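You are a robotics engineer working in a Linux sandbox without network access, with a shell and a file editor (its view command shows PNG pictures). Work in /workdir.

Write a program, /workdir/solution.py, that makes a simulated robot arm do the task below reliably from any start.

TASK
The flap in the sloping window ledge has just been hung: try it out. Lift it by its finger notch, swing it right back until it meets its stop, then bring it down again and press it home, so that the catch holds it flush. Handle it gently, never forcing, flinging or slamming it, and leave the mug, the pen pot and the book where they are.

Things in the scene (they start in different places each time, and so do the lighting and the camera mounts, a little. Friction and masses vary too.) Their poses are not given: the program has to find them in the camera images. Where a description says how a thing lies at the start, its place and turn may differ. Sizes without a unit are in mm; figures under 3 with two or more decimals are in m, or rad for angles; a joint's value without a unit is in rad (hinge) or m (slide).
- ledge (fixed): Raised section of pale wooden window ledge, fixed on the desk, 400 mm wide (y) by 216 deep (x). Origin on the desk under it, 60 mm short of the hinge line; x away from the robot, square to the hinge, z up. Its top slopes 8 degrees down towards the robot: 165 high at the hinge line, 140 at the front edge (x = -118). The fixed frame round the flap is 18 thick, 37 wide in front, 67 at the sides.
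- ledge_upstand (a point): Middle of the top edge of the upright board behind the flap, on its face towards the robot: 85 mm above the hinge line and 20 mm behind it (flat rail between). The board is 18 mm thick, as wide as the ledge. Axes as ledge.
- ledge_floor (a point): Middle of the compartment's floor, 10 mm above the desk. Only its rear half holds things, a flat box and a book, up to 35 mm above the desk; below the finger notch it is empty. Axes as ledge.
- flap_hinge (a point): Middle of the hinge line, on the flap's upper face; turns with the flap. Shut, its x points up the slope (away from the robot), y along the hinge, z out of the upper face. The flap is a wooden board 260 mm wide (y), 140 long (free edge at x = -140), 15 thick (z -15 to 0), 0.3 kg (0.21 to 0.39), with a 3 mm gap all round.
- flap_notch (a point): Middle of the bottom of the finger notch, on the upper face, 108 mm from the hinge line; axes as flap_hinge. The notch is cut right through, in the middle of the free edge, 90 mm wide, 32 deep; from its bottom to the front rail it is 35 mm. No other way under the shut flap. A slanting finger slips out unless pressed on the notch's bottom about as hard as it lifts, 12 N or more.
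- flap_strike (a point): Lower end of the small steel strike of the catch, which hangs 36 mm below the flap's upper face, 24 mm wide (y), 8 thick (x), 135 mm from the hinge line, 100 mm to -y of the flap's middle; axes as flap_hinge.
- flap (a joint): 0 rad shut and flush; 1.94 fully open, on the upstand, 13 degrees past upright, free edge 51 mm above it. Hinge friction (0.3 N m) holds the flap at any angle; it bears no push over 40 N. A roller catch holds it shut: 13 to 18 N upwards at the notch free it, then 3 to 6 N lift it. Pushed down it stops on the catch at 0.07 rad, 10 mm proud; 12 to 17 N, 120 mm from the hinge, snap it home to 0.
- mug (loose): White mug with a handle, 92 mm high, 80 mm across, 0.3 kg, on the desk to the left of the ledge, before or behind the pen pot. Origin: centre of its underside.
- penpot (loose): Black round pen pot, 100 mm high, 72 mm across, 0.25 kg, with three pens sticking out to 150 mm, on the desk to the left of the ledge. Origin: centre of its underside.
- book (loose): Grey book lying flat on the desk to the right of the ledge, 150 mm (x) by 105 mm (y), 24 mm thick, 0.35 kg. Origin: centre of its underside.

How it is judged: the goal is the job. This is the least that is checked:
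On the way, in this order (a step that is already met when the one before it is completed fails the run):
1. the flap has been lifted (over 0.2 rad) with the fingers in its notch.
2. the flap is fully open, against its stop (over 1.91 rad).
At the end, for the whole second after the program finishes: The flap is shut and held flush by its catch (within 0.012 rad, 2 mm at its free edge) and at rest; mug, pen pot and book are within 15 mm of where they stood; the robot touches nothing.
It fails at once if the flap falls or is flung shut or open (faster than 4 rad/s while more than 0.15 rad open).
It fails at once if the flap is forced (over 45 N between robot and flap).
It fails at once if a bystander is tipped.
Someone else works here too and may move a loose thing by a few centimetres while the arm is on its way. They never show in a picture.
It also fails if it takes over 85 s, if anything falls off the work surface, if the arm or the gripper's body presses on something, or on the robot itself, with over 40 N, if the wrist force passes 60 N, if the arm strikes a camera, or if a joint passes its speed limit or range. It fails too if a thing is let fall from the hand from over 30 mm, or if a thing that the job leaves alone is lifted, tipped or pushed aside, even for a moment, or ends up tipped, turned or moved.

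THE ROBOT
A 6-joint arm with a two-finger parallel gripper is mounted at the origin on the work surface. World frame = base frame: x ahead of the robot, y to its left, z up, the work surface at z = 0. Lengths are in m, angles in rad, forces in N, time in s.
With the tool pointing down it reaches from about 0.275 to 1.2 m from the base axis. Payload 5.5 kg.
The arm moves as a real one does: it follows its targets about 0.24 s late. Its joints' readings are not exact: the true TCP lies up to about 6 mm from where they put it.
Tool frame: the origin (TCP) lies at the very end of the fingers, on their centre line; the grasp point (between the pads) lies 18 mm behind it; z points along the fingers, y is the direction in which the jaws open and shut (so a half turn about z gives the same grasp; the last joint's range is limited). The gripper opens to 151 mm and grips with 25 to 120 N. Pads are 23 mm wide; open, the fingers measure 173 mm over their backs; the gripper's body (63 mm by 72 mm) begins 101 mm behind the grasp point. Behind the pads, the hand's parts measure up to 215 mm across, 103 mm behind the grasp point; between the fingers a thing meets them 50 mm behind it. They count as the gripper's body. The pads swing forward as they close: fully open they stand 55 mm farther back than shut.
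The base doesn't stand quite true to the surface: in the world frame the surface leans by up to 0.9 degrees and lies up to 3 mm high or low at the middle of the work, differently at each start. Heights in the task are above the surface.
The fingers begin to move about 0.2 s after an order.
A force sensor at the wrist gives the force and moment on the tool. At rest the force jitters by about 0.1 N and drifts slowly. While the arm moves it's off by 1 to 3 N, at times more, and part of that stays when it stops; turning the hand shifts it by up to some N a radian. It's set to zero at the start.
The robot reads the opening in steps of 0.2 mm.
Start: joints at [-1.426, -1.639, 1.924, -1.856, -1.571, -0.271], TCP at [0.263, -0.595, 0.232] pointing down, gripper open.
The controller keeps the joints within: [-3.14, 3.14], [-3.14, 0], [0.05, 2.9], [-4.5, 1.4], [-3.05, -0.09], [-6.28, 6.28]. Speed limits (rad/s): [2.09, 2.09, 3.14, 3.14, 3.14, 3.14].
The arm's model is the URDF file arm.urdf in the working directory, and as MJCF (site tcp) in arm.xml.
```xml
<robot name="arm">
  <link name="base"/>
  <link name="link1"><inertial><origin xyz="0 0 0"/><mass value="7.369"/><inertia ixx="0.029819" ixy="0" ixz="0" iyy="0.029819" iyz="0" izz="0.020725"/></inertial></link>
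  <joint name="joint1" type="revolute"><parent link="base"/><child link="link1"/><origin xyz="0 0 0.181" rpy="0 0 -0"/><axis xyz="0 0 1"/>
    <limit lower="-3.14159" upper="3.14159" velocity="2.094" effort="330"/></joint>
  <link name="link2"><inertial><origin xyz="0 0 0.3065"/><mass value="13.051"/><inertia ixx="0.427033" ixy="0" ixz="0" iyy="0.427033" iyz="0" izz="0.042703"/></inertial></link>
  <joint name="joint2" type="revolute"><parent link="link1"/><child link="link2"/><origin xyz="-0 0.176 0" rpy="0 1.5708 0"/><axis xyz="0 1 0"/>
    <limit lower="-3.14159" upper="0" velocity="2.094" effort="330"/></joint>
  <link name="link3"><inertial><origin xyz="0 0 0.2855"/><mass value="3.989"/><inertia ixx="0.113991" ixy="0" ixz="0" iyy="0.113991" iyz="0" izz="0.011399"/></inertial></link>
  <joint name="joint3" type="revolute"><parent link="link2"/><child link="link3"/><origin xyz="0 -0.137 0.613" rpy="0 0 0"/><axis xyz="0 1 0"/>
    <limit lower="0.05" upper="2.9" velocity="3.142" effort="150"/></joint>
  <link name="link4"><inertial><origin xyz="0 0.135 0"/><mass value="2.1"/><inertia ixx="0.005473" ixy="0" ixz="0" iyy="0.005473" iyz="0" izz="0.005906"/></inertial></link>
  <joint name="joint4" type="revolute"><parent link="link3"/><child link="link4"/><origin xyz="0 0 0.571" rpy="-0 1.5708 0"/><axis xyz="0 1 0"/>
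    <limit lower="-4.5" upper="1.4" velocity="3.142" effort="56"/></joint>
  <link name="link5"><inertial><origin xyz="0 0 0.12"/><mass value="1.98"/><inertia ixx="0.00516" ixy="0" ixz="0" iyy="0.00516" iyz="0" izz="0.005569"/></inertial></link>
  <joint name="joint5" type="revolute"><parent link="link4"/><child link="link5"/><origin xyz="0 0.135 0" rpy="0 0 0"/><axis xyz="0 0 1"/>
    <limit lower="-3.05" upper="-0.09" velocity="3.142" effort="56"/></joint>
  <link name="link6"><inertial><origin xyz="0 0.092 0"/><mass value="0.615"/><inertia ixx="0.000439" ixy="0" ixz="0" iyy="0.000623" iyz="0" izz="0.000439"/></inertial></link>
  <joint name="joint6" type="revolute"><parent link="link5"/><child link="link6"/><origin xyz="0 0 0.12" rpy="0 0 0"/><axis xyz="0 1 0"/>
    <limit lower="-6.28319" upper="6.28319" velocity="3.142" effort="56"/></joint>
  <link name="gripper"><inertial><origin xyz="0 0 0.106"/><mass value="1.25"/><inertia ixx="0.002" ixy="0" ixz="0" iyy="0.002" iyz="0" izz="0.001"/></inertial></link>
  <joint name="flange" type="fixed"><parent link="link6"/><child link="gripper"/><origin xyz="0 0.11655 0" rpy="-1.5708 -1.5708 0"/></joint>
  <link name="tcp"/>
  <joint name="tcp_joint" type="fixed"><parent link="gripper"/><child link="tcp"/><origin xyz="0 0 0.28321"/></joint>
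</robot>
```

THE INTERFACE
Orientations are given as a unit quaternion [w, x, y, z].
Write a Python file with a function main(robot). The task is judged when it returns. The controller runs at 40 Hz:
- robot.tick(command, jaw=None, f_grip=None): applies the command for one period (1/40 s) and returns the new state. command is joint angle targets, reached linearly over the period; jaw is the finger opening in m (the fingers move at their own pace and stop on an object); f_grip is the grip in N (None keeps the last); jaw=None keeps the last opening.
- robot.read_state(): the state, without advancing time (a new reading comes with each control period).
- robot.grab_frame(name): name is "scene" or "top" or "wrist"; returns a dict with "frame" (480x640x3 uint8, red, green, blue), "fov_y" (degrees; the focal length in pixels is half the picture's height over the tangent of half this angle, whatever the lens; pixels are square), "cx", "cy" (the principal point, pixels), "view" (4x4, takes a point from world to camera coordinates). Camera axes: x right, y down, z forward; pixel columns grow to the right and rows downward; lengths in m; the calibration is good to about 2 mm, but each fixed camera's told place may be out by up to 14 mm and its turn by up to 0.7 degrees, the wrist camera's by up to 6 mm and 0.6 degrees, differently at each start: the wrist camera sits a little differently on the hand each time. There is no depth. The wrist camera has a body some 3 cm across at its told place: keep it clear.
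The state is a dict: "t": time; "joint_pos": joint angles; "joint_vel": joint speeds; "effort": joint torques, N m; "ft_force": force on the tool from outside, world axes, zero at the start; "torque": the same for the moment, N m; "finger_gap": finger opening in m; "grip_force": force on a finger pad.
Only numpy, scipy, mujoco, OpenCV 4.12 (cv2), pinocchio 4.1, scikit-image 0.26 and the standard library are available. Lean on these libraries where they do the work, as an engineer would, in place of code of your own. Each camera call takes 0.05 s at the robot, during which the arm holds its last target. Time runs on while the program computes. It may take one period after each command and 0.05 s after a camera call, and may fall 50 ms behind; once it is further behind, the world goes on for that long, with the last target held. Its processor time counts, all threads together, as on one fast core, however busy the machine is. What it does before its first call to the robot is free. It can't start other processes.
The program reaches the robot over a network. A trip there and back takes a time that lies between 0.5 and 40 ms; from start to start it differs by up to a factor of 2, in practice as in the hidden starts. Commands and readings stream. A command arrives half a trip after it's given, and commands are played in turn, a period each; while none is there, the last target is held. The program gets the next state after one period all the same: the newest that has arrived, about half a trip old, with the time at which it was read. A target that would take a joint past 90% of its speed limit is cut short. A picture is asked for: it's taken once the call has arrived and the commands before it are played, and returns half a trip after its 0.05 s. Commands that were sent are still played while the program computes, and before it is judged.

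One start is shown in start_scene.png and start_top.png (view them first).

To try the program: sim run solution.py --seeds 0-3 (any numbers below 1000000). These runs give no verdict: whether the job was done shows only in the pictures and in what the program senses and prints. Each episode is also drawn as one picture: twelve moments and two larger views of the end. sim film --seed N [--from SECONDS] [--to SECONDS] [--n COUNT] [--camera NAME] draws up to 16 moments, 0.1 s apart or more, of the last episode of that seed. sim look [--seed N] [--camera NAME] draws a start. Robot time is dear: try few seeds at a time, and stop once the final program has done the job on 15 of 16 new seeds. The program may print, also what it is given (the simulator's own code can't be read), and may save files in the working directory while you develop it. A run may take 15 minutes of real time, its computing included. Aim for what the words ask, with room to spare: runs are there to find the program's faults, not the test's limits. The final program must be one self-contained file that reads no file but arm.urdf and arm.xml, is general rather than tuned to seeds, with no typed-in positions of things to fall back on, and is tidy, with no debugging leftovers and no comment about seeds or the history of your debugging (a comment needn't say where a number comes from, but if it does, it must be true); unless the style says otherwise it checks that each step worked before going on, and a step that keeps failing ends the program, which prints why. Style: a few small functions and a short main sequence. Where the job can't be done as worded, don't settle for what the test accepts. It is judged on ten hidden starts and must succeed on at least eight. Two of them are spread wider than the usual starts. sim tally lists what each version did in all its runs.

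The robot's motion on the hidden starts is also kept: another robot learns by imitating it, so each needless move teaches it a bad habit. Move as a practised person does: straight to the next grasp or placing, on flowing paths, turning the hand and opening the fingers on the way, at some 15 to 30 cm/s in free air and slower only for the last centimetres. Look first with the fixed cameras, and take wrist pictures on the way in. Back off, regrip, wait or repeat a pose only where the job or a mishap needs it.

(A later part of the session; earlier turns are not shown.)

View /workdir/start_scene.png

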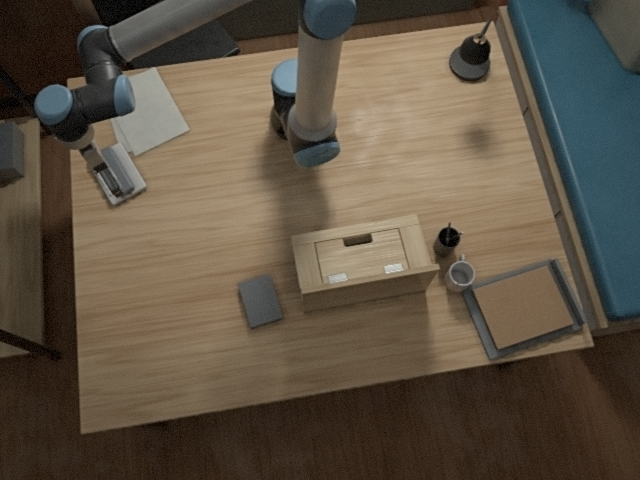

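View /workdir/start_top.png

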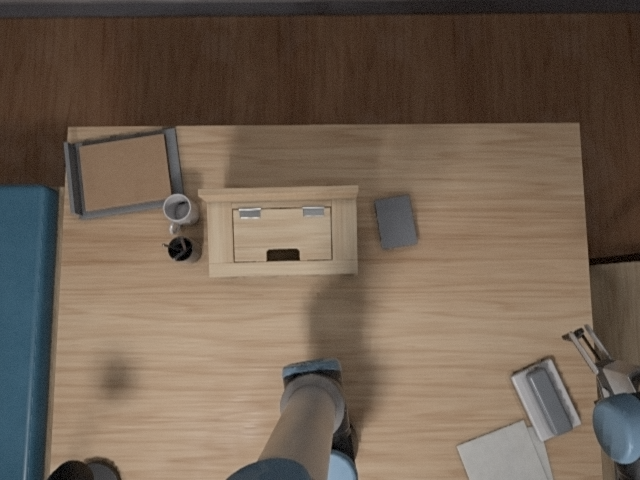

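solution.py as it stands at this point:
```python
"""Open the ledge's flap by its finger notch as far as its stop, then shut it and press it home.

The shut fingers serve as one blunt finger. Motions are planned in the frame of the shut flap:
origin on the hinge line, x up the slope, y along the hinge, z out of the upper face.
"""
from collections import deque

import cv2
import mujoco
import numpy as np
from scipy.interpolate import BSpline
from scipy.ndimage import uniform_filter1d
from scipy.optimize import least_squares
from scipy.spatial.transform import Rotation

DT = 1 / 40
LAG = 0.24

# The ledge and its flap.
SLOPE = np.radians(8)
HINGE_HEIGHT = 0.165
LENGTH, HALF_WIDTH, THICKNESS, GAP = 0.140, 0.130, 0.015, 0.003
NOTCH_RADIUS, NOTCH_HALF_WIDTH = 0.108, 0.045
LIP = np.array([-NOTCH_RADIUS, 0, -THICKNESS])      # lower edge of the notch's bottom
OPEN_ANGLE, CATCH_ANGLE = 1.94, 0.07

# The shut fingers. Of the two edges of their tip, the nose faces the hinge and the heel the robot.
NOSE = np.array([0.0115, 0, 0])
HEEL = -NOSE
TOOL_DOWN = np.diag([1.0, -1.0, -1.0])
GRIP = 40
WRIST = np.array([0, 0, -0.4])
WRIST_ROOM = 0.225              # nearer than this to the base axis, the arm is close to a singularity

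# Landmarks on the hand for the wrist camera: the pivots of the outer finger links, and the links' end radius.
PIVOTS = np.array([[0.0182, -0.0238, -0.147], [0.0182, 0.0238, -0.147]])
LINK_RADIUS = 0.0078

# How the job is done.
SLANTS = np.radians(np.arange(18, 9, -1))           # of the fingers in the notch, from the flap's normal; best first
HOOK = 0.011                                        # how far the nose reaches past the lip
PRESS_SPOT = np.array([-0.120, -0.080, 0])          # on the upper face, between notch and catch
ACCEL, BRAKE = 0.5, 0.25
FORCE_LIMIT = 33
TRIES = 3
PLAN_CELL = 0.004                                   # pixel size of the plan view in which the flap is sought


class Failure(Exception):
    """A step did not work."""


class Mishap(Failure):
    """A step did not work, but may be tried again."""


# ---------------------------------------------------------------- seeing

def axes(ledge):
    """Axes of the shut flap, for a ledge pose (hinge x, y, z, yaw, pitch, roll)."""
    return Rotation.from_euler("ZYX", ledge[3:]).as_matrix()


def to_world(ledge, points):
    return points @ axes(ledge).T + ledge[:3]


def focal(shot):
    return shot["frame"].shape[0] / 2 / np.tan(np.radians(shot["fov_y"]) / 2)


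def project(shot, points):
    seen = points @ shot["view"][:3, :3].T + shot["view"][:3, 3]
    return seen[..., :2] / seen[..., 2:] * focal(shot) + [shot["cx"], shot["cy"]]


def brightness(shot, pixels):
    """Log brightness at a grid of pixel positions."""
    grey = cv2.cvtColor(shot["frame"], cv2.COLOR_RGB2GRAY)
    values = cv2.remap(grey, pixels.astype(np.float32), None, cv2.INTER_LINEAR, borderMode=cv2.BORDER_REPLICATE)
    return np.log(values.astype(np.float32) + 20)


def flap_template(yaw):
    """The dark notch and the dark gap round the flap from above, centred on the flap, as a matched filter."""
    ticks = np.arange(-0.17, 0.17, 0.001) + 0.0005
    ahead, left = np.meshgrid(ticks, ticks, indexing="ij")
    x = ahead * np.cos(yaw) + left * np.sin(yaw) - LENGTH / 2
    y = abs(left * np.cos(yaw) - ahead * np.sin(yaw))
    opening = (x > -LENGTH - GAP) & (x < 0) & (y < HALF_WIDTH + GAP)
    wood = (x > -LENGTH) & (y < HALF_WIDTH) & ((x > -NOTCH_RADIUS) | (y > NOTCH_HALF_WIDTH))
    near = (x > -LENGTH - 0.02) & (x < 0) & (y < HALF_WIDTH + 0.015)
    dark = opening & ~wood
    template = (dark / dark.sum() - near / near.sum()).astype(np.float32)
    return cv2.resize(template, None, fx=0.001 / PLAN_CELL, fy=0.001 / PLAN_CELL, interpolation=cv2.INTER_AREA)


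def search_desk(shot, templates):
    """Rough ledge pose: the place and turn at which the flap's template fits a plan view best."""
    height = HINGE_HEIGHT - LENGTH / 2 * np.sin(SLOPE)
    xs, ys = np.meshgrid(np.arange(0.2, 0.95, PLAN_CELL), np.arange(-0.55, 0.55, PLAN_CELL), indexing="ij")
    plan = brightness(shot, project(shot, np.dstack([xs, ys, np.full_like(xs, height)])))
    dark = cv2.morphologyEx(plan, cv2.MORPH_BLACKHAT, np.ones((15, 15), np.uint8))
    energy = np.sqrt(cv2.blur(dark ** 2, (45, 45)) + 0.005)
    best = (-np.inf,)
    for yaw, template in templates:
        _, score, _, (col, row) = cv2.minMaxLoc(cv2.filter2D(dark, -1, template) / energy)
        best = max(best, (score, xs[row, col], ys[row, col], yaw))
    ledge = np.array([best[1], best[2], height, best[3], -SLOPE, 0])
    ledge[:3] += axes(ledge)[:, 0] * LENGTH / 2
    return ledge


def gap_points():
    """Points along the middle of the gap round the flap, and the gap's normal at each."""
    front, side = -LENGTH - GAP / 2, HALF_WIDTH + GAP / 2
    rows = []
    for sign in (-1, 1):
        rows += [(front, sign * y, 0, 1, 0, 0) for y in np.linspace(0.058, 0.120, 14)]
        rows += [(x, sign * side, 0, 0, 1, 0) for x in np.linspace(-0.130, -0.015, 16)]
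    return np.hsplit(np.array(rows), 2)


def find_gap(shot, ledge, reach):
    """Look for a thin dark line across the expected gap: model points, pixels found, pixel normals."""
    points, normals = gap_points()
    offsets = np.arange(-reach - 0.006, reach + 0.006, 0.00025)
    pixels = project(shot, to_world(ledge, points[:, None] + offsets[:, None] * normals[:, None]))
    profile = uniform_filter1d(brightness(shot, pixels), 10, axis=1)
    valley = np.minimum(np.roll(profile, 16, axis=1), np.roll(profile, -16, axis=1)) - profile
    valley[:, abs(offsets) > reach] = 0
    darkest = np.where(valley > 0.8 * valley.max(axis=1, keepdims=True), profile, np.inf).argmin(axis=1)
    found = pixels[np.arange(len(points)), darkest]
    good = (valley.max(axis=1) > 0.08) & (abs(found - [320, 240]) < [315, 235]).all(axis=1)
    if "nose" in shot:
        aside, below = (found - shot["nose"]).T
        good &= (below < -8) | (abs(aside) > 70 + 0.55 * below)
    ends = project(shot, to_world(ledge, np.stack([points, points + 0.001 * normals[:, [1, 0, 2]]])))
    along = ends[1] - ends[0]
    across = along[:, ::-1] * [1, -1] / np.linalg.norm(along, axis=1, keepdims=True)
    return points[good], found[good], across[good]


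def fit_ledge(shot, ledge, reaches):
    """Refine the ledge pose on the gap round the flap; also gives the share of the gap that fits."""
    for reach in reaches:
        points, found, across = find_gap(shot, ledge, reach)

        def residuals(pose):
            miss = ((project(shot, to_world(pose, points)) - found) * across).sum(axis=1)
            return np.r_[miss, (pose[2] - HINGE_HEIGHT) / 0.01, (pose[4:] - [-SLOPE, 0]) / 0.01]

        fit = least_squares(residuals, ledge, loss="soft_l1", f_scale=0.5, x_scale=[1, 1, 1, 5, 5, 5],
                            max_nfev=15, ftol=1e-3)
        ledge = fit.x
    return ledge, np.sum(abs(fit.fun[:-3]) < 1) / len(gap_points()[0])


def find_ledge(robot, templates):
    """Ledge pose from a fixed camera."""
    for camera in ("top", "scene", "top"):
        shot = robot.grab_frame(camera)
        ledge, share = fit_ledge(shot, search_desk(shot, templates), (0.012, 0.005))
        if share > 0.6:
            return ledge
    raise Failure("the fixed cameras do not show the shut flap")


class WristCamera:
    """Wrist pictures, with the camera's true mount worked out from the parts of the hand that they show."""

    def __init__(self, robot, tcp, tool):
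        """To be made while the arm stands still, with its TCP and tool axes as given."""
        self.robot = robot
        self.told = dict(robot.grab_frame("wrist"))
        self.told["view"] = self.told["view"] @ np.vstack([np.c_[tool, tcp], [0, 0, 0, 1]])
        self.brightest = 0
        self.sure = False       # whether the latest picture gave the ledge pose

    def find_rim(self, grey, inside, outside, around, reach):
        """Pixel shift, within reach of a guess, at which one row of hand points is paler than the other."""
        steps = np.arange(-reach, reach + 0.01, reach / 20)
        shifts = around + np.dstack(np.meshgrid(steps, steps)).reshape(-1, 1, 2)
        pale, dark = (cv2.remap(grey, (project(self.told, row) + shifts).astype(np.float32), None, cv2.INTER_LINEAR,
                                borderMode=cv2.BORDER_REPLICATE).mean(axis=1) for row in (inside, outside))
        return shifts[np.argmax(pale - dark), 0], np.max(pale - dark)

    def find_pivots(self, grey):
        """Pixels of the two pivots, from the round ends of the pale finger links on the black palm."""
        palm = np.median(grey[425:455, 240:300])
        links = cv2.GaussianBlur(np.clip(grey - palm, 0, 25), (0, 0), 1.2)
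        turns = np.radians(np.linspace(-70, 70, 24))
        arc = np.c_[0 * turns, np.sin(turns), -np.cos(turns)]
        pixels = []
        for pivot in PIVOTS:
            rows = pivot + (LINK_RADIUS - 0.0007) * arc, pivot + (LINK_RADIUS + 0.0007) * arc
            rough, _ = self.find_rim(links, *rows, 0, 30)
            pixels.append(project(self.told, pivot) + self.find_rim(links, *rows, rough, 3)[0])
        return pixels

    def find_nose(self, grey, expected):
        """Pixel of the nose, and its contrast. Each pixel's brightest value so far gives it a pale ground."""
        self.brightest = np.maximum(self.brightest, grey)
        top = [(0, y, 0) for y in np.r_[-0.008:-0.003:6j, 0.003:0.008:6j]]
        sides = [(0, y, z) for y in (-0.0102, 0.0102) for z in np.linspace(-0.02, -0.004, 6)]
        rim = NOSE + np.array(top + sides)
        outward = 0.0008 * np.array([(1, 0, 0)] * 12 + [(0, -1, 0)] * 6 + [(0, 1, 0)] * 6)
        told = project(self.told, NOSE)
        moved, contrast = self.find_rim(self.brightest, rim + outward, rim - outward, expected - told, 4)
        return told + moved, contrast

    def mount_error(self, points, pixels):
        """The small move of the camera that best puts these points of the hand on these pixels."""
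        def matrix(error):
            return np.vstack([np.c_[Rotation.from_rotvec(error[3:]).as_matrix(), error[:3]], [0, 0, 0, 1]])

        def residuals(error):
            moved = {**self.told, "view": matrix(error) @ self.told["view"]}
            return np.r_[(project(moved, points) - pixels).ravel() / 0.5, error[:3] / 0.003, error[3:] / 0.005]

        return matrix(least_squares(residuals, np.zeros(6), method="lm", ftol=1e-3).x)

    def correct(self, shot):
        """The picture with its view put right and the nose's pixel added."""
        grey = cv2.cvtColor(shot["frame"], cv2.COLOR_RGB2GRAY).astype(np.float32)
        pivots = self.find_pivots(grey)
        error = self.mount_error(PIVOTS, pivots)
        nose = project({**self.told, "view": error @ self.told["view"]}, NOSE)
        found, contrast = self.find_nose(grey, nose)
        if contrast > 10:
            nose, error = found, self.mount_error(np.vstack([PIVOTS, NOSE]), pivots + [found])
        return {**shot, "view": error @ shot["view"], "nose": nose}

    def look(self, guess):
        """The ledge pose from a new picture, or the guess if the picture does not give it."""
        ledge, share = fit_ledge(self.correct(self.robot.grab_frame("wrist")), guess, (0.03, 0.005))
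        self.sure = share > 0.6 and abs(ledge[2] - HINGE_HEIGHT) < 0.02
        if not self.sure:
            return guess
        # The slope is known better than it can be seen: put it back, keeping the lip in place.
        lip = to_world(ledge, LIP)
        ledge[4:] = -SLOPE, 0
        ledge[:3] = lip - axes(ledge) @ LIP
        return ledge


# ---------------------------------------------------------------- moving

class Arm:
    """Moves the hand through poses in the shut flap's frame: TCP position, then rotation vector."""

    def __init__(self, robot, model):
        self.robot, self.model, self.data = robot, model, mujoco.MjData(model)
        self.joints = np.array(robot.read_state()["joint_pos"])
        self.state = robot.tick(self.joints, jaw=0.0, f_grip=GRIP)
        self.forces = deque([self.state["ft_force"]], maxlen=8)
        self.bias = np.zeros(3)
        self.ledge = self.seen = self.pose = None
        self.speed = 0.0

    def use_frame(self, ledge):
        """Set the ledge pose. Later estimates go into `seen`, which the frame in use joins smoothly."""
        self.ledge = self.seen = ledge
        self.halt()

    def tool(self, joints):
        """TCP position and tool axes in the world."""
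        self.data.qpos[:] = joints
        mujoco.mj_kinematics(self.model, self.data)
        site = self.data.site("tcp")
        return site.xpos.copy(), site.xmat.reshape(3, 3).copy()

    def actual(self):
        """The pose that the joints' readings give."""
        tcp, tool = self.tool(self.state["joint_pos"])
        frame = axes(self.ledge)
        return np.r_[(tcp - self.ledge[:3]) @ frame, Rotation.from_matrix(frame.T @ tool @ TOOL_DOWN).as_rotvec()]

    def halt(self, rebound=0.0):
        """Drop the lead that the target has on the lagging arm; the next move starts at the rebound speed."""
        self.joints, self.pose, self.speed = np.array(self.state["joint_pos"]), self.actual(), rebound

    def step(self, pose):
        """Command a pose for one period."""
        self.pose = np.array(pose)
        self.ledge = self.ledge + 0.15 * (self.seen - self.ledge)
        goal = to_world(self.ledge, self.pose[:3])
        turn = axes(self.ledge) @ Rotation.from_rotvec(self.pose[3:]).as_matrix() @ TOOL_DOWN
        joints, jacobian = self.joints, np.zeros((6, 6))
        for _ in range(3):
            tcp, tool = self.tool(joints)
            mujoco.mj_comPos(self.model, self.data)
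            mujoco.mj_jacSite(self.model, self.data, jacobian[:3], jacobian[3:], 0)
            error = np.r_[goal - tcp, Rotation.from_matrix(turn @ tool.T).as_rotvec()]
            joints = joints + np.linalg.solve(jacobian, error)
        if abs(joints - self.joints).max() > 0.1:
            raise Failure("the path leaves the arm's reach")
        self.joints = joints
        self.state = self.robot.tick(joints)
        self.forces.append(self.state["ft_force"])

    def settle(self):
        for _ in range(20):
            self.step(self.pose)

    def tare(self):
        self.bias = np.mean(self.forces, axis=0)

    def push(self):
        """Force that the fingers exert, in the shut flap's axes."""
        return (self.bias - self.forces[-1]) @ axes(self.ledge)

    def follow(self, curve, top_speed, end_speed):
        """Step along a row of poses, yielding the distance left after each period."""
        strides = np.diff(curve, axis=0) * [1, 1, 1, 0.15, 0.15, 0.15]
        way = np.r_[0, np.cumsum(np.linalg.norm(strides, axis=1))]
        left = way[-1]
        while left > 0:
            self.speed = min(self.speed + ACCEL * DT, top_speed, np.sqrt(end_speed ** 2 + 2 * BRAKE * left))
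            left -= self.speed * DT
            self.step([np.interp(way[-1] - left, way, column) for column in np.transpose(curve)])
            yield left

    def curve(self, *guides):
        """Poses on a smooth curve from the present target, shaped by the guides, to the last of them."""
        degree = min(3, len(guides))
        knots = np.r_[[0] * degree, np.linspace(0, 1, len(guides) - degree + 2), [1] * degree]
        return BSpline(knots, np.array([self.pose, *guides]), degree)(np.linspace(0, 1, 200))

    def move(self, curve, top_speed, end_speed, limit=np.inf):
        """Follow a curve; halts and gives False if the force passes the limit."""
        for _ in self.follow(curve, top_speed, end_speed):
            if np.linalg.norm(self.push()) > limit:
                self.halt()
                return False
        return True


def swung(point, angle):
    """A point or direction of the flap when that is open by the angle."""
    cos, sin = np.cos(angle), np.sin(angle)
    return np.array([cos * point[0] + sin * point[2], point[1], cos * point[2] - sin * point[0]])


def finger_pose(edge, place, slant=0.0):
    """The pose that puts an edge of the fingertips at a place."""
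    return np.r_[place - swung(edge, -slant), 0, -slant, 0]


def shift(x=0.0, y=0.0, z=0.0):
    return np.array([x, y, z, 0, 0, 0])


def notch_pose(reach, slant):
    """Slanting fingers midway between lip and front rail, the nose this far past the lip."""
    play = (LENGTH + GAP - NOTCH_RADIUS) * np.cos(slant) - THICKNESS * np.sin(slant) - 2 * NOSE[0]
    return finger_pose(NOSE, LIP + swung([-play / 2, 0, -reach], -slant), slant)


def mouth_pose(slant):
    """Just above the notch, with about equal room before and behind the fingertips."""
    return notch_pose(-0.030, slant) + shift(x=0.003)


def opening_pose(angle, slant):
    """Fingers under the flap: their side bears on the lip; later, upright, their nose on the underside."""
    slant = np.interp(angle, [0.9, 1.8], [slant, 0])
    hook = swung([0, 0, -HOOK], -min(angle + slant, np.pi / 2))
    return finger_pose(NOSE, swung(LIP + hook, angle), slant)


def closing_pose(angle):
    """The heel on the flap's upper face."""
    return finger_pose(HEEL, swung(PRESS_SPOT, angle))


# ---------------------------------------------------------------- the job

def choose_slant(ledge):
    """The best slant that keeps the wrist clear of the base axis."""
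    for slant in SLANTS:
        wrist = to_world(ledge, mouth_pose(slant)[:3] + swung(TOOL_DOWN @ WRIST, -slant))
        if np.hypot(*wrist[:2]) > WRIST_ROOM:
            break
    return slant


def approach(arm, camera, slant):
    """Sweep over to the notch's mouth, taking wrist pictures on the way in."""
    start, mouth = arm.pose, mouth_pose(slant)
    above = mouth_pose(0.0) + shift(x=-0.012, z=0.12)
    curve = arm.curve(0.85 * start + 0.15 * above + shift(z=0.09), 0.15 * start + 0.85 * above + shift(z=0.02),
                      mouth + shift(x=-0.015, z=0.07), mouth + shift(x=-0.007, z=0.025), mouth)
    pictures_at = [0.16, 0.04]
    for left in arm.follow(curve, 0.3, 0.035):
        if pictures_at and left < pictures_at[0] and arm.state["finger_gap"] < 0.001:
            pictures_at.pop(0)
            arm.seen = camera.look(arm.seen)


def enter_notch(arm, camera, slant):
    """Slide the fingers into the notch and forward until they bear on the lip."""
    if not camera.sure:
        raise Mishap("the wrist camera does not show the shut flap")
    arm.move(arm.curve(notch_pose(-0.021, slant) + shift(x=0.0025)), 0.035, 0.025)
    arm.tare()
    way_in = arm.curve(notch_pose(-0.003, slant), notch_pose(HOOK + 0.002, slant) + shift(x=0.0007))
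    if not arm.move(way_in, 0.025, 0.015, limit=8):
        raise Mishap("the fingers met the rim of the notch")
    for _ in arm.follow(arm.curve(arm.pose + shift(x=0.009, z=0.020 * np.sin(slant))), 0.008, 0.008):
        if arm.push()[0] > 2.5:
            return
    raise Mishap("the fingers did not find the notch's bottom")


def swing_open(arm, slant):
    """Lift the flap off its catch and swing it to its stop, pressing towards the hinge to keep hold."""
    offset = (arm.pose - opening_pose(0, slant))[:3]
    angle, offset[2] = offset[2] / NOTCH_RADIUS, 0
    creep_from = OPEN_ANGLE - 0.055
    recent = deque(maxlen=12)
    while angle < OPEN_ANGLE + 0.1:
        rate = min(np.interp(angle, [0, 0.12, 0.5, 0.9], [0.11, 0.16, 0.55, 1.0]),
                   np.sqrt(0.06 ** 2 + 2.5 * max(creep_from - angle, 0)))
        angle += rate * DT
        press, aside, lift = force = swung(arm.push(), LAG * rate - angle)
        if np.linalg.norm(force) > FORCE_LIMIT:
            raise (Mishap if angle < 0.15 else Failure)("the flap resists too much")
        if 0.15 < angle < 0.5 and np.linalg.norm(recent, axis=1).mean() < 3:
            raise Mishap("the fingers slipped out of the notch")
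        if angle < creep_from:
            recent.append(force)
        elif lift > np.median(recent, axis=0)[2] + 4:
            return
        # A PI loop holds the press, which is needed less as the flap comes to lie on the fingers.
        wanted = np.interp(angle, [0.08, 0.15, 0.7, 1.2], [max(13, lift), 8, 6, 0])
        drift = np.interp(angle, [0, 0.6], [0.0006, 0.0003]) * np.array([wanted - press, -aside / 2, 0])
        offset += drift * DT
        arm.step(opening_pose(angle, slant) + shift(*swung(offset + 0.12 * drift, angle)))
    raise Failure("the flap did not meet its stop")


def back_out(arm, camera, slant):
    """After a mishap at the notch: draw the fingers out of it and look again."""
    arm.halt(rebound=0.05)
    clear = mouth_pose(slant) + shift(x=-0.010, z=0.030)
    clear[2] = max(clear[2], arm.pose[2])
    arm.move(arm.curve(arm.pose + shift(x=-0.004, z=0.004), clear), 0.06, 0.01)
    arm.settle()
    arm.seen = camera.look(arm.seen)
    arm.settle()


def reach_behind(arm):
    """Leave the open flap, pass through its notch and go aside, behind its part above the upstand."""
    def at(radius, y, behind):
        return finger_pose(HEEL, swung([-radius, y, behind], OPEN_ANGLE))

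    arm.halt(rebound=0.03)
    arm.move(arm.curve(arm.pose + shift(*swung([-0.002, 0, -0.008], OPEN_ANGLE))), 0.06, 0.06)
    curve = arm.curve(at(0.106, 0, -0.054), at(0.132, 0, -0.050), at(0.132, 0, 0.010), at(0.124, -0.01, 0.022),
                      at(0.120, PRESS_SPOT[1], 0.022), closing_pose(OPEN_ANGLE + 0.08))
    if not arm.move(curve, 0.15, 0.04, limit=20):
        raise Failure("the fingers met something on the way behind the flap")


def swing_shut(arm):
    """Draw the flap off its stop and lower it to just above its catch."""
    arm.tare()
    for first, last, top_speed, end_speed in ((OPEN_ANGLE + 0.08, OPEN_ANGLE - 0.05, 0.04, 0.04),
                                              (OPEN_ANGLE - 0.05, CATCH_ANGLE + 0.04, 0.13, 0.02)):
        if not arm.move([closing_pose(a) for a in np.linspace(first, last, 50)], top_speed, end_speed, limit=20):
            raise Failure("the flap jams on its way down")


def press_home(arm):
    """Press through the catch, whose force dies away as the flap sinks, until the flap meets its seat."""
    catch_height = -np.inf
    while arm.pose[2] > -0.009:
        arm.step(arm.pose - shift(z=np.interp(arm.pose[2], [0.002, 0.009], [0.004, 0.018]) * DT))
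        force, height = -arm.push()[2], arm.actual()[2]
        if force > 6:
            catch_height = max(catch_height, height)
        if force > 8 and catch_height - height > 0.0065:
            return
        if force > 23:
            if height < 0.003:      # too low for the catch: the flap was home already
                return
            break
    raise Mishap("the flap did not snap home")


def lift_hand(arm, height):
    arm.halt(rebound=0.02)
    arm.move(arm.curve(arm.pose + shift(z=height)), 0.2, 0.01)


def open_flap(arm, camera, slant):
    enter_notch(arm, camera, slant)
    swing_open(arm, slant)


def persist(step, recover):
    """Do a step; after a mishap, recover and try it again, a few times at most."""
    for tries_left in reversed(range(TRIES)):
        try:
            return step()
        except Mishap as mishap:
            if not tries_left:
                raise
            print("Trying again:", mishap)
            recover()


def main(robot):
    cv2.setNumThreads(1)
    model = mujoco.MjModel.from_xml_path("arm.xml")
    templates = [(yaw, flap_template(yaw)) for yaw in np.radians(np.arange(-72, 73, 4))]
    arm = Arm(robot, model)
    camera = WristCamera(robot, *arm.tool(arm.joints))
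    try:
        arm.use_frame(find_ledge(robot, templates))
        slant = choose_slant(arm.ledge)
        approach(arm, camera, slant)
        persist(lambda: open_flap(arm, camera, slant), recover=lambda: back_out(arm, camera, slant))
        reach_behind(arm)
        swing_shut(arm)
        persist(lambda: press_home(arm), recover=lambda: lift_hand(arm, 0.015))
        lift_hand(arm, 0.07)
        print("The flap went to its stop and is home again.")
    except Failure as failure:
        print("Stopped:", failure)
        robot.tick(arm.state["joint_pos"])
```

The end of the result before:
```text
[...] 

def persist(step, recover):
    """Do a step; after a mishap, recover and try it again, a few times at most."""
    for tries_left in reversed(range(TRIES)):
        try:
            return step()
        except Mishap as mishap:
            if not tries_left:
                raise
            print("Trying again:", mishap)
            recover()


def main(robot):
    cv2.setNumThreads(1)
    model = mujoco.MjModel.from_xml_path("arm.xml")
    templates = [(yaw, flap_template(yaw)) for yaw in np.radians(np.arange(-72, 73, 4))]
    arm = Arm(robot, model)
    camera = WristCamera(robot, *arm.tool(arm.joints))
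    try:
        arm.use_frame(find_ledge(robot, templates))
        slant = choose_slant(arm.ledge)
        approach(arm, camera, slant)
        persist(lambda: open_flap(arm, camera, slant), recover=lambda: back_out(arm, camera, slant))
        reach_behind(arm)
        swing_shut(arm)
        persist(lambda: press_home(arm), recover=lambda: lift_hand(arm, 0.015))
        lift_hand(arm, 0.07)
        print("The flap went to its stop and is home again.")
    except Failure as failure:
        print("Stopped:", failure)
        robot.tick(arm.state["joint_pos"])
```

```bash
cd /workdir; python - <<'E'
s=open('dev/rest.py').read()
s=s.replace('''        if share > 0.6:
            return ledge
''','''        if share > 0.6:
            ledge[2] = HINGE_HEIGHT
            return ledge
''')
s=s.replace('''            arm.seen = camera.look(arm.seen)


def enter''','''            arm.seen = camera.look(arm.seen)
            if not pictures_at and not camera.sure:
                return


def enter''')
s=s.replace('''on the way in."""''','''on the way in; stops short if they fail."""''')
s=s.replace('''at which one row of hand points is paler than the other."""''','''at which a row of hand points is palest against another."""''').replace("def find_rim(self, grey, inside, outside, around, reach)","def find_rim(self, grey, pale_row, dark_row, around, reach)").replace("for row in (inside, outside))","for row in (pale_row, dark_row))")
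s=s.replace('''        self.told = dict(robot.grab_frame("wrist"))
''','''        self.told = dict(robot.grab_frame("wrist"))     # the told camera, seeing points given in the tool frame
''')
s=s.replace('''    """A point or direction of the flap when that is open by the angle."""''','''    """A point or direction turned about the hinge axis; positive angles open the flap."""''')
s=s.replace('''    def at(radius, y, behind):''','''    def at(radius, y, behind):''')
open('dev/rest.py','w').write(s)
s=open('dev/see.py').read()
s=s.replace('''    if "nose" in shot:
''','''    if "nose" in shot:      # leave out the wedge of the picture that the hand covers
''')
open('dev/see.py','w').write(s)
s=open('dev/head.py').read()
s=s.replace('''LAG = 0.24
''','''LAG = 0.24      # of the arm behind its targets
''').replace('''WRIST = np.array([0, 0, -0.4])
WRIST_ROOM = 0.225              # nearer than this to the base axis, the arm is close to a singularity''','''WRIST = np.array([0, 0, -0.4])
WRIST_ROOM = 0.225      # with its wrist nearer than this to the base axis, the arm is close to a singularity''')
open('dev/head.py','w').write(s)
E
cat dev/head.py dev/see.py dev/rest.py > solution.py; awk 'length>120' solution.py
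cat solution.py dev/wrap.py > dev/f0.py; cat >> dev/f0.py <<'E'

_so=swing_open;_ph=press_home;_c=[0,0,0]
def swing_open(arm,slant):
    _c[0]+=1
    if _c[0]==1:
        arm.move(arm.curve(notch_pose(-0.012,slant)-shift(x=.002)),.02,.02);arm.settle()
    return _so(arm,slant)
def press_home(arm):
    _c[1]+=1
    _ph(arm)
    if _c[1]==1: raise Mishap('injected')
_lk=WristCamera.look
def _look(s,g):
    o=_lk(s,g);_c[2]+=1
    if _c[2]==2:s.sure=False;return g
    return o
WristCamera.look=_look
E
sim run dev/f0.py --seeds 25
```

```text
seed 25: stopped at 10.25 s: the program stopped with an error, or used up its computing time (10.25 s, 0.17 s of it while the program computed)
  peaks (forces smoothed over 0.04 s; joint_speed as a share of its limit): {'wrist_N': 10.16, 'joint_speed': 0.25}
  printed:
    Traceback (most recent call last):
      File "/workdir/dev/f0.py", line 560, in main
        try:_main(robot)
            ~~~~~^^^^^^^
      File "/workdir/dev/f0.py", line 528, in main
        persist(lambda: open_flap(arm, camera, slant), recover=lambda: back_out(arm, camera, slant))
        ~~~~~~~^^^^^^^^^^^^^^^^^^^^^^^^^^^^^^^^^^^^^^^^^^^^^^^^^^^^^^^^^^^^^^^^^^^^^^^^^^^^^^^^^^^^^
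      File "/workdir/dev/f0.py", line 510, in persist
        return step()
      File "/workdir/dev/f0.py", line 528, in <lambda>
        persist(lambda: open_flap(arm, camera, slant), recover=lambda: back_out(arm, camera, slant))
                        ~~~~~~~~~^^^^^^^^^^^^^^^^^^^^
      File "/workdir/dev/f0.py", line 503, in open_flap
        swing_open(arm, slant)
        ~~~~~~~~~~^^^^^^^^^^^^
      File "/workdir/dev/f0.py", line 573, in swing_open
        return _so(arm,slant)
      File "/workdir/dev/f0.py", line 544, in g
        _tag[0]=name;return f(*a,**k)
                            ~^^^^^^^^
      File "/workdir/dev/f0.py", line 432, in swing_open
        if 0.15 < angle < 0.5 and np.linalg.norm(recent, axis=1).mean() < 3:
                                  ~~~~~~~~~~~~~~^^^^^^^^^^^^^^^^
    numpy.exceptions.AxisError: axis 1 is out of bounds for array of dimension 1
    fit [ 0.5073 -0.1323  0.1265] [ 0.1563 -0.413  -0.1395  0.0003] 1.0 None
    contrast 51 [-0.2 -1.4] fit [ 0.5201 -0.1295  0.1388] [ 0.1686 -0.4161 -0.1395  0.    ] 1.0 [288.5771 247.9272]
    contrast 45 [-0.6 -1.2] fit [ 0.5204 -0.1296  0.1397] [ 0.1696 -0.4139 -0.1399  0.0004] 0.92 [288.3621 248.006 ]
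    Trying again: the wrist camera does not show the shut flap
    contrast 44 [-0.4 -1. ] fit [ 0.5207 -0.1296  0.1402] [ 0.17   -0.4136 -0.1395  0.0001] 0.88 [288.5439 248.1512]
    data/log_1799218331807.pkl
    approach      0.3-2.8 maxF 3.6 end [-139.4  -19.8   80.2]
    back_out      2.9-4.4 maxF 6.9 end [-138.1   -0.    79.9]
    enter_notch   4.4-10.2 maxF 11.3 end [-127.3   -0.    -8.1]
seed 25 drawn, picture: /workdir/pics/film_31_25.png
1 run
```

```bash
cd /workdir; python - <<'E'
s=open('dev/rest.py').read()
old='''        if 0.15 < angle < 0.5 and np.linalg.norm(recent, axis=1).mean() < 3:
            raise Mishap("the fingers slipped out of the notch")
'''
s=s.replace(old,'').replace('''+ 4:
            return
''','''+ 4:
            return
'''+old)
open('dev/rest.py','w').write(s)
E
cat dev/head.py dev/see.py dev/rest.py > solution.py
cat solution.py dev/wrap.py > dev/f0.py; cat >> dev/f0.py <<'E'

_so=swing_open;_ph=press_home;_c=[0,0,0]
def swing_open(arm,slant):
    _c[0]+=1
    if _c[0]==1:
        arm.move(arm.curve(notch_pose(-0.002,slant)-shift(x=.001)),.02,.02);arm.settle()
    return _so(arm,slant)
def press_home(arm):
    _c[1]+=1
    _ph(arm)
    if _c[1]==1: raise Mishap('injected')
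E
sim run dev/f0.py --seeds 25
```

```text
seed 25: ran (26.72 s, 0.17 s of it while the program computed)
  peaks (forces smoothed over 0.04 s; joint_speed as a share of its limit): {'wrist_N': 30.65, 'joint_speed': 0.25}
  printed:
    fit [ 0.5073 -0.1323  0.1265] [ 0.1563 -0.413  -0.1395  0.0003] 1.0 None
    contrast 51 [-0.2 -1.4] fit [ 0.5201 -0.1295  0.1388] [ 0.1686 -0.4161 -0.1395  0.    ] 1.0 [288.5771 247.9272]
    contrast 45 [-0.6 -1.2] fit [ 0.5204 -0.1296  0.1397] [ 0.1696 -0.4139 -0.1399  0.0004] 0.92 [288.3621 248.006 ]
    Trying again: the fingers slipped out of the notch
    contrast 44 [-0.4 -1.2] fit [ 0.5206 -0.1298  0.1401] [ 0.1699 -0.4126 -0.1392  0.0001] 0.93 [288.6327 247.9728]
    Trying again: injected
    The flap went to its stop and is home again.
    data/log_1799218379073.pkl
    approach      0.3-3.3 maxF 3.6 end [-131.6   -0.8   24. ]
    enter_notch   3.3-11.8 maxF 8.4 end [-116.1    0.   -30.9]
    swing_open    6.6-17.1 maxF 20.4 end [ 9.7  0.7 95.8]
    back_out      6.9-8.9 maxF 1.2 end [-138.    0.   39.]
    reach_behind  17.1-18.6 maxF 15.4 end [ 71.7 -65.9 106.3]
    swing_shut    18.7-20.9 maxF 4.3 end [-104.7  -80.1   26. ]
    press_home    20.9-24.6 maxF 26.5 end [-107.6  -80.2    0.7]
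    lift_hand     22.4-25.4 maxF 33.5 end [-107.3  -80.3   58.6]
seed 25 drawn, picture: /workdir/pics/film_32_25.png
1 run
```

```bash
cd /workdir; sim run solution.py --seeds 5100-5107
```

```text
seed 5100: ran (18.47 s, 0.18 s of it while the program computed)
  peaks (forces smoothed over 0.04 s; joint_speed as a share of its limit): {'wrist_N': 20.34, 'joint_speed': 0.29}
  printed:
    The flap went to its stop and is home again.
seed 5101: ran (19.25 s, 0.17 s of it while the program computed)
  peaks (forces smoothed over 0.04 s; joint_speed as a share of its limit): {'wrist_N': 19.58, 'joint_speed': 0.34}
  printed:
    The flap went to its stop and is home again.
seed 5102: ran (17.69 s, 0.16 s of it while the program computed)
  peaks (forces smoothed over 0.04 s; joint_speed as a share of its limit): {'wrist_N': 18.75, 'joint_speed': 0.18}
  printed:
    The flap went to its stop and is home again.
seed 5103: ran (18.81 s, 0.2 s of it while the program computed)
  peaks (forces smoothed over 0.04 s; joint_speed as a share of its limit): {'wrist_N': 20.04, 'joint_speed': 0.33}
  printed:
    The flap went to its stop and is home again.
seed 5104: ran (19.32 s, 0.24 s of it while the program computed)
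  peaks (forces smoothed over 0.04 s; joint_speed as a share of its limit): {'wrist_N': 20.5, 'joint_speed': 0.31}
  printed:
    The flap went to its stop and is home again.
seed 5105: ran (18.39 s, 0.21 s of it while the program computed)
  peaks (forces smoothed over 0.04 s; joint_speed as a share of its limit): {'wrist_N': 19.63, 'joint_speed': 0.18}
  printed:
    The flap went to its stop and is home again.
seed 5106: ran (17.79 s, 0.16 s of it while the program computed)
  peaks (forces smoothed over 0.04 s; joint_speed as a share of its limit): {'wrist_N': 19.13, 'joint_speed': 0.27}
  printed:
    The flap went to its stop and is home again.
seed 5107: ran (18.44 s, 0.21 s of it while the program computed)
  peaks (forces smoothed over 0.04 s; joint_speed as a share of its limit): {'wrist_N': 19.38, 'joint_speed': 0.28}
  printed:
    The flap went to its stop and is home again.
seed 5100 drawn, picture: /workdir/pics/film_40_5100.png
seed 5101 drawn, picture: /workdir/pics/film_40_5101.png
seed 5102 drawn, picture: /workdir/pics/film_40_5102.png
seed 5103 drawn, picture: /workdir/pics/film_40_5103.png
seed 5104 drawn, picture: /workdir/pics/film_40_5104.png
seed 5105 drawn, picture: /workdir/pics/film_40_5105.png
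seed 5106 drawn, picture: /workdir/pics/film_40_5106.png
seed 5107 drawn, picture: /workdir/pics/film_40_5107.png
8 run
```

```bash
cd /workdir; sim run solution.py --seeds 5108-5115 | grep -v drawn; python - <<'E'
import cv2,glob,numpy as np
f=sorted(glob.glob('pics/film_*_51??.png'),key=lambda s:s[-8:])
im=[cv2.resize(cv2.imread(x)[675:1025,:600],None,fx=.66,fy=.66,interpolation=cv2.INTER_AREA) for x in f]
cv2.imwrite('pics/a.png',np.vstack([np.hstack(im[i:i+4]) for i in range(0,16,4)]))
im=[]
for x in f:
    a=cv2.imread(x);im.append(np.hstack([a[0:200,40:260],a[225:425,640:860],a[450:650,940:1160]]))
cv2.imwrite('pics/b.png',np.vstack([np.hstack(im[i:i+2]) for i in range(0,16,2)]))
E
sim tally solution.py
```

View /workdir/pics/a.png

View /workdir/pics/b.png

```text
seed 5108: ran (18.28 s, 0.38 s of it while the program computed)
  peaks (forces smoothed over 0.04 s; joint_speed as a share of its limit): {'wrist_N': 20.8, 'joint_speed': 0.21}
  printed:
    The flap went to its stop and is home again.
seed 5109: ran (19.17 s, 0.34 s of it while the program computed)
  peaks (forces smoothed over 0.04 s; joint_speed as a share of its limit): {'wrist_N': 18.38, 'joint_speed': 0.2}
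  printed:
    The flap went to its stop and is home again.
seed 5110: ran (18.21 s, 0.35 s of it while the program computed)
  peaks (forces smoothed over 0.04 s; joint_speed as a share of its limit): {'wrist_N': 19.5, 'joint_speed': 0.26}
  printed:
    The flap went to its stop and is home again.
seed 5111: ran (18.72 s, 0.21 s of it while the program computed)
  peaks (forces smoothed over 0.04 s; joint_speed as a share of its limit): {'wrist_N': 20.18, 'joint_speed': 0.26}
  printed:
    The flap went to its stop and is home again.
seed 5112: ran (18.77 s, 0.16 s of it while the program computed)
  peaks (forces smoothed over 0.04 s; joint_speed as a share of its limit): {'wrist_N': 20.76, 'joint_speed': 0.24}
  printed:
    The flap went to its stop and is home again.
seed 5113: ran (18.9 s, 0.22 s of it while the program computed)
  peaks (forces smoothed over 0.04 s; joint_speed as a share of its limit): {'wrist_N': 19.62, 'joint_speed': 0.21}
  printed:
    The flap went to its stop and is home again.
seed 5114: ran (19.42 s, 0.36 s of it while the program computed)
  peaks (forces smoothed over 0.04 s; joint_speed as a share of its limit): {'wrist_N': 19.51, 'joint_speed': 0.27}
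  printed:
    The flap went to its stop and is home again.
seed 5115: ran (17.77 s, 0.22 s of it while the program computed)
  peaks (forces smoothed over 0.04 s; joint_speed as a share of its limit): {'wrist_N': 22.39, 'joint_speed': 0.3}
  printed:
    The flap went to its stop and is home again.
8 run
versions 1-3: 14 runs
version 4, dev/run.py: 1 runs, on seeds 2; peak wrist force 41 N, highest fall 0 mm, largest shift of a thing to be left alone 0 mm
version 5, dev/run.py: 1 runs, on seeds 2; peak wrist force 23 N, highest fall 0 mm, largest shift of a thing to be left alone 0 mm
version 6, dev/run.py: 1 runs, on seeds 3; peak wrist force 29 N, highest fall 0 mm, largest shift of a thing to be left alone 0 mm
version 7, dev/run.py: 4 runs, on seeds 4-7; peak wrist force 23 N, highest fall 0 mm, largest shift of a thing to be left alone 0 mm
version 8, dev/run.py: 4 runs, on seeds 8-11; peak wrist force 20 N, highest fall 0 mm, largest shift of a thing to be left alone 0 mm
version 9, dev/f0.py: 1 runs, on seeds 21; peak wrist force 53 N, highest fall 0 mm, largest shift of a thing to be left alone 0 mm
version 10, dev/f1.py: 1 runs, on seeds 22; peak wrist force 20 N, highest fall 0 mm, largest shift of a thing to be left alone 0 mm
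version 11, dev/f2.py: 1 runs, on seeds 23; peak wrist force 23 N, highest fall 0 mm, largest shift of a thing to be left alone 0 mm
version 12, dev/f0.py: 2 runs, on seeds 22,24; peak wrist force 22 N, highest fall 0 mm, largest shift of a thing to be left alone 0 mm
version 13, dev/f0.py: 1 runs, on seeds 25; peak wrist force 10 N, highest fall 0 mm, largest shift of a thing to be left alone 0 mm
version 14, dev/f0.py: 1 runs, on seeds 25; peak wrist force 31 N, highest fall 0 mm, largest shift of a thing to be left alone 0 mm
version 15, solution.py as it stands: 16 runs, on seeds 5100-5115; peak wrist force 22 N, highest fall 0 mm, largest shift of a thing to be left alone 0 mm
```

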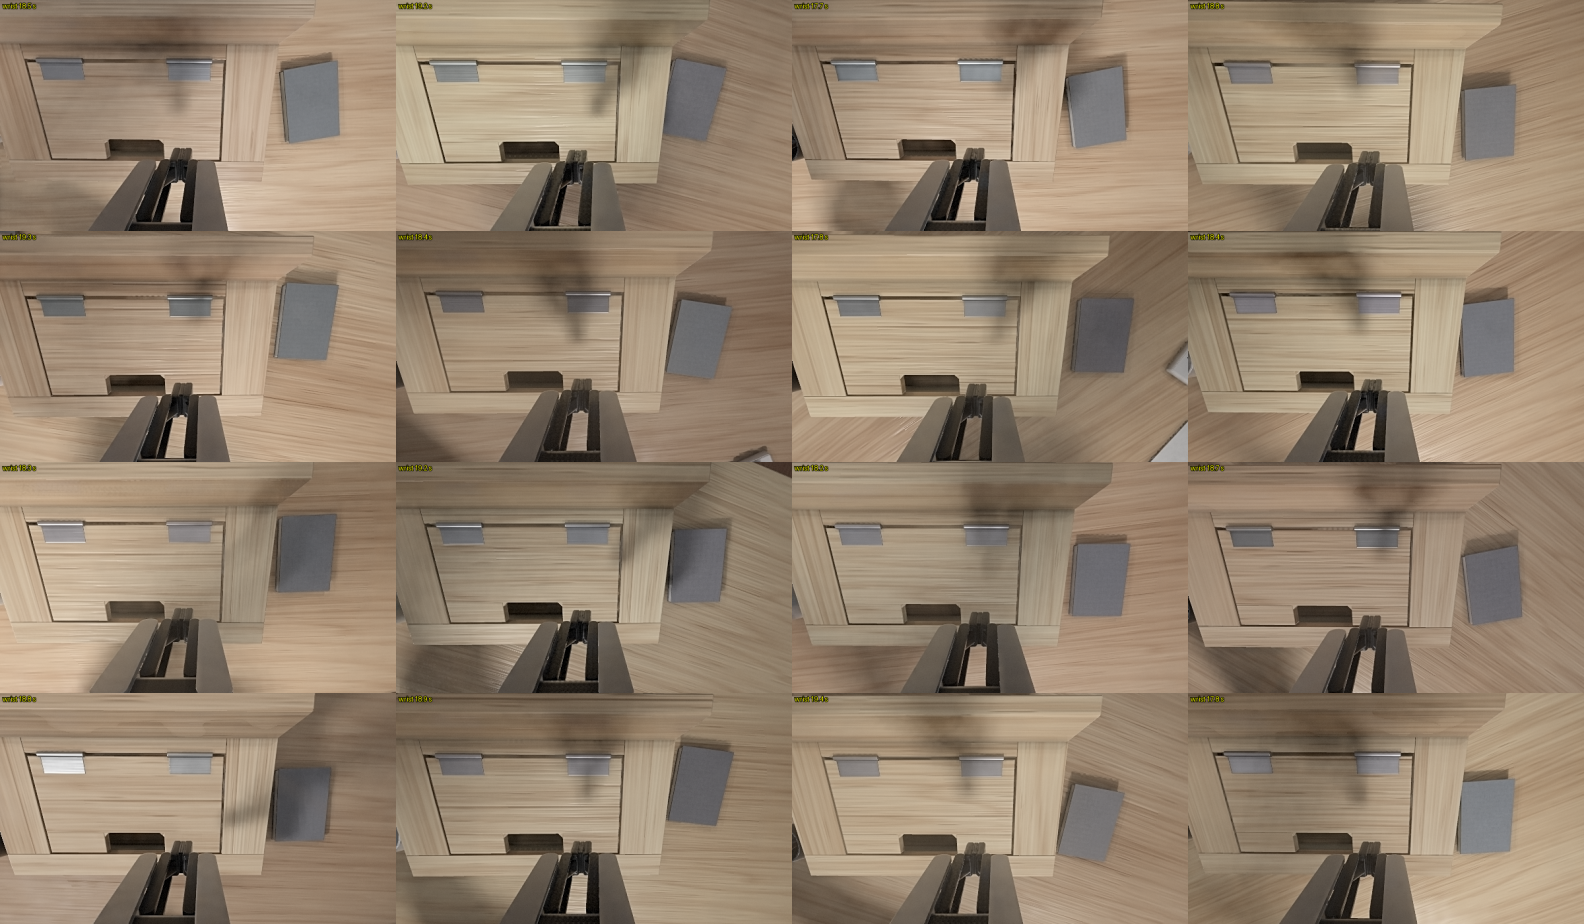

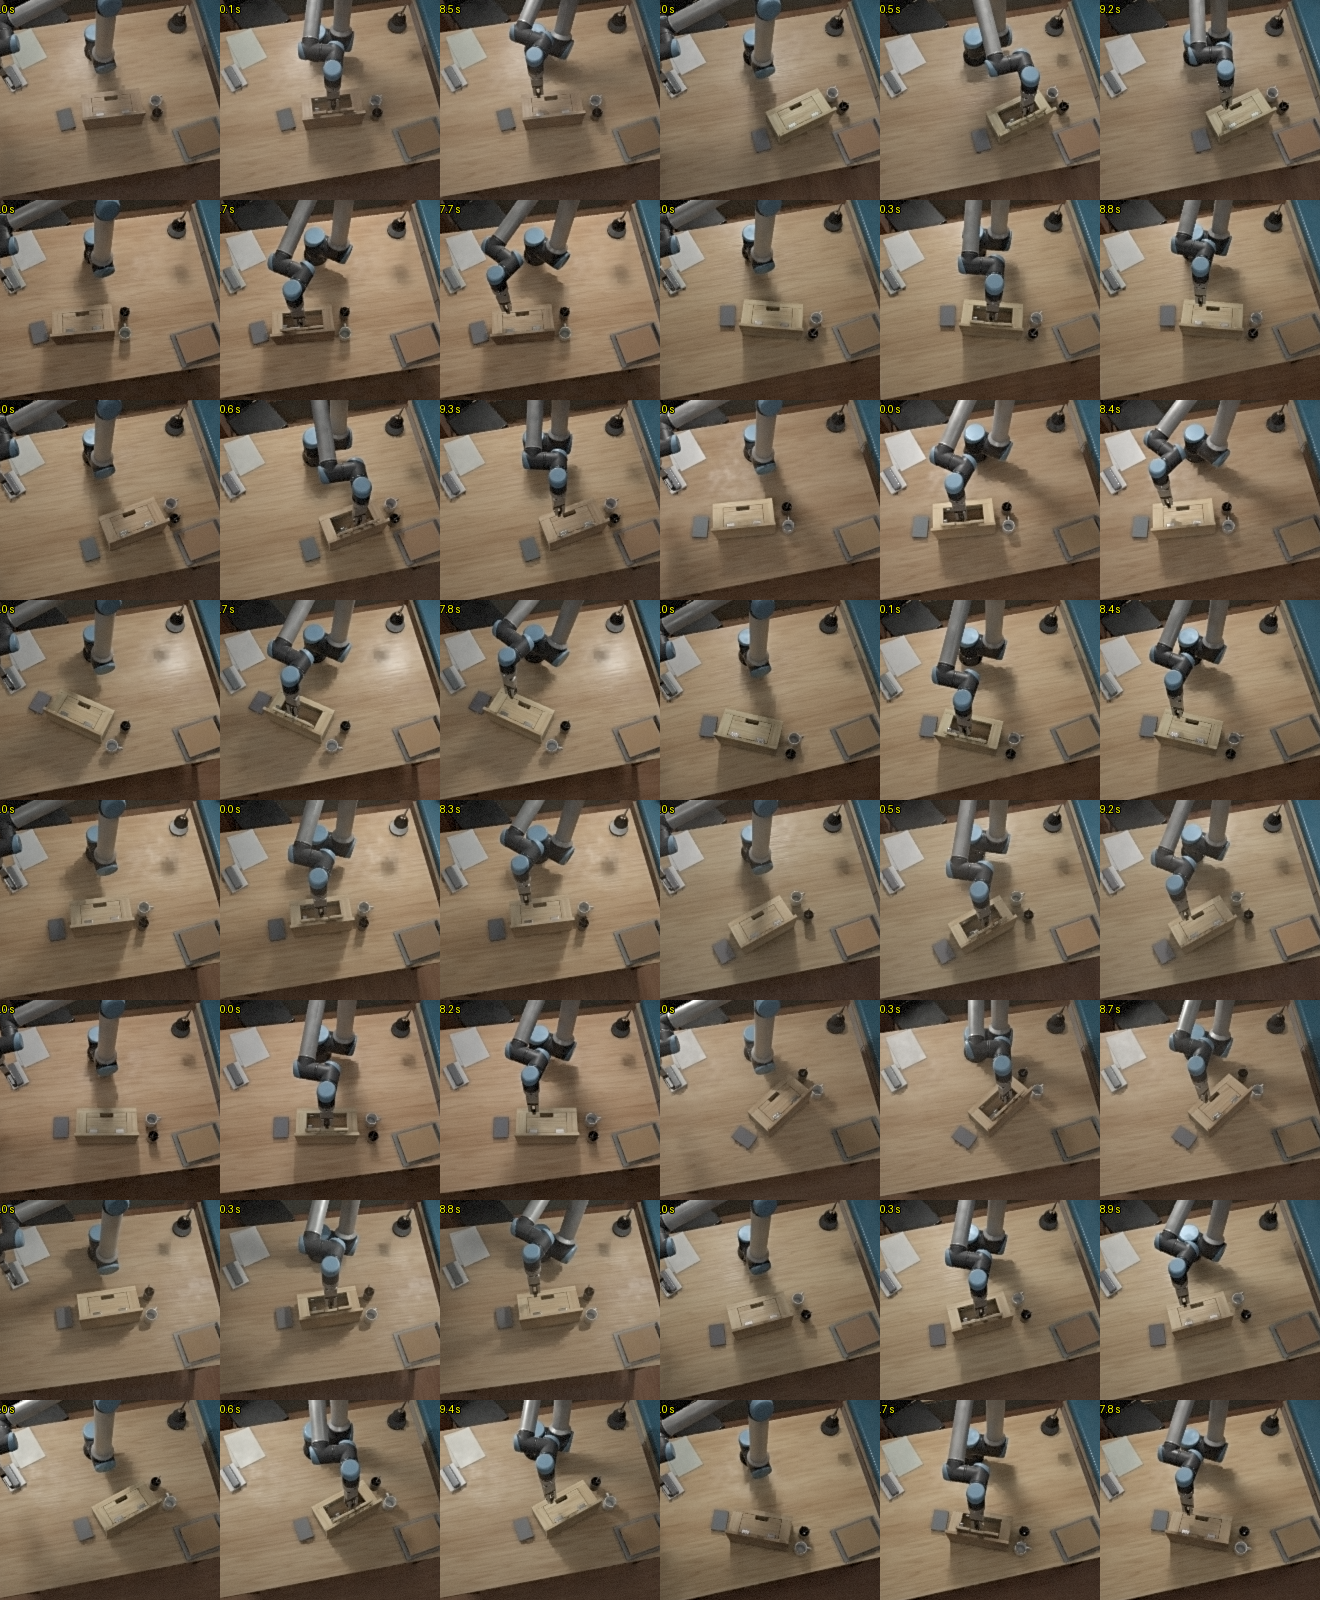

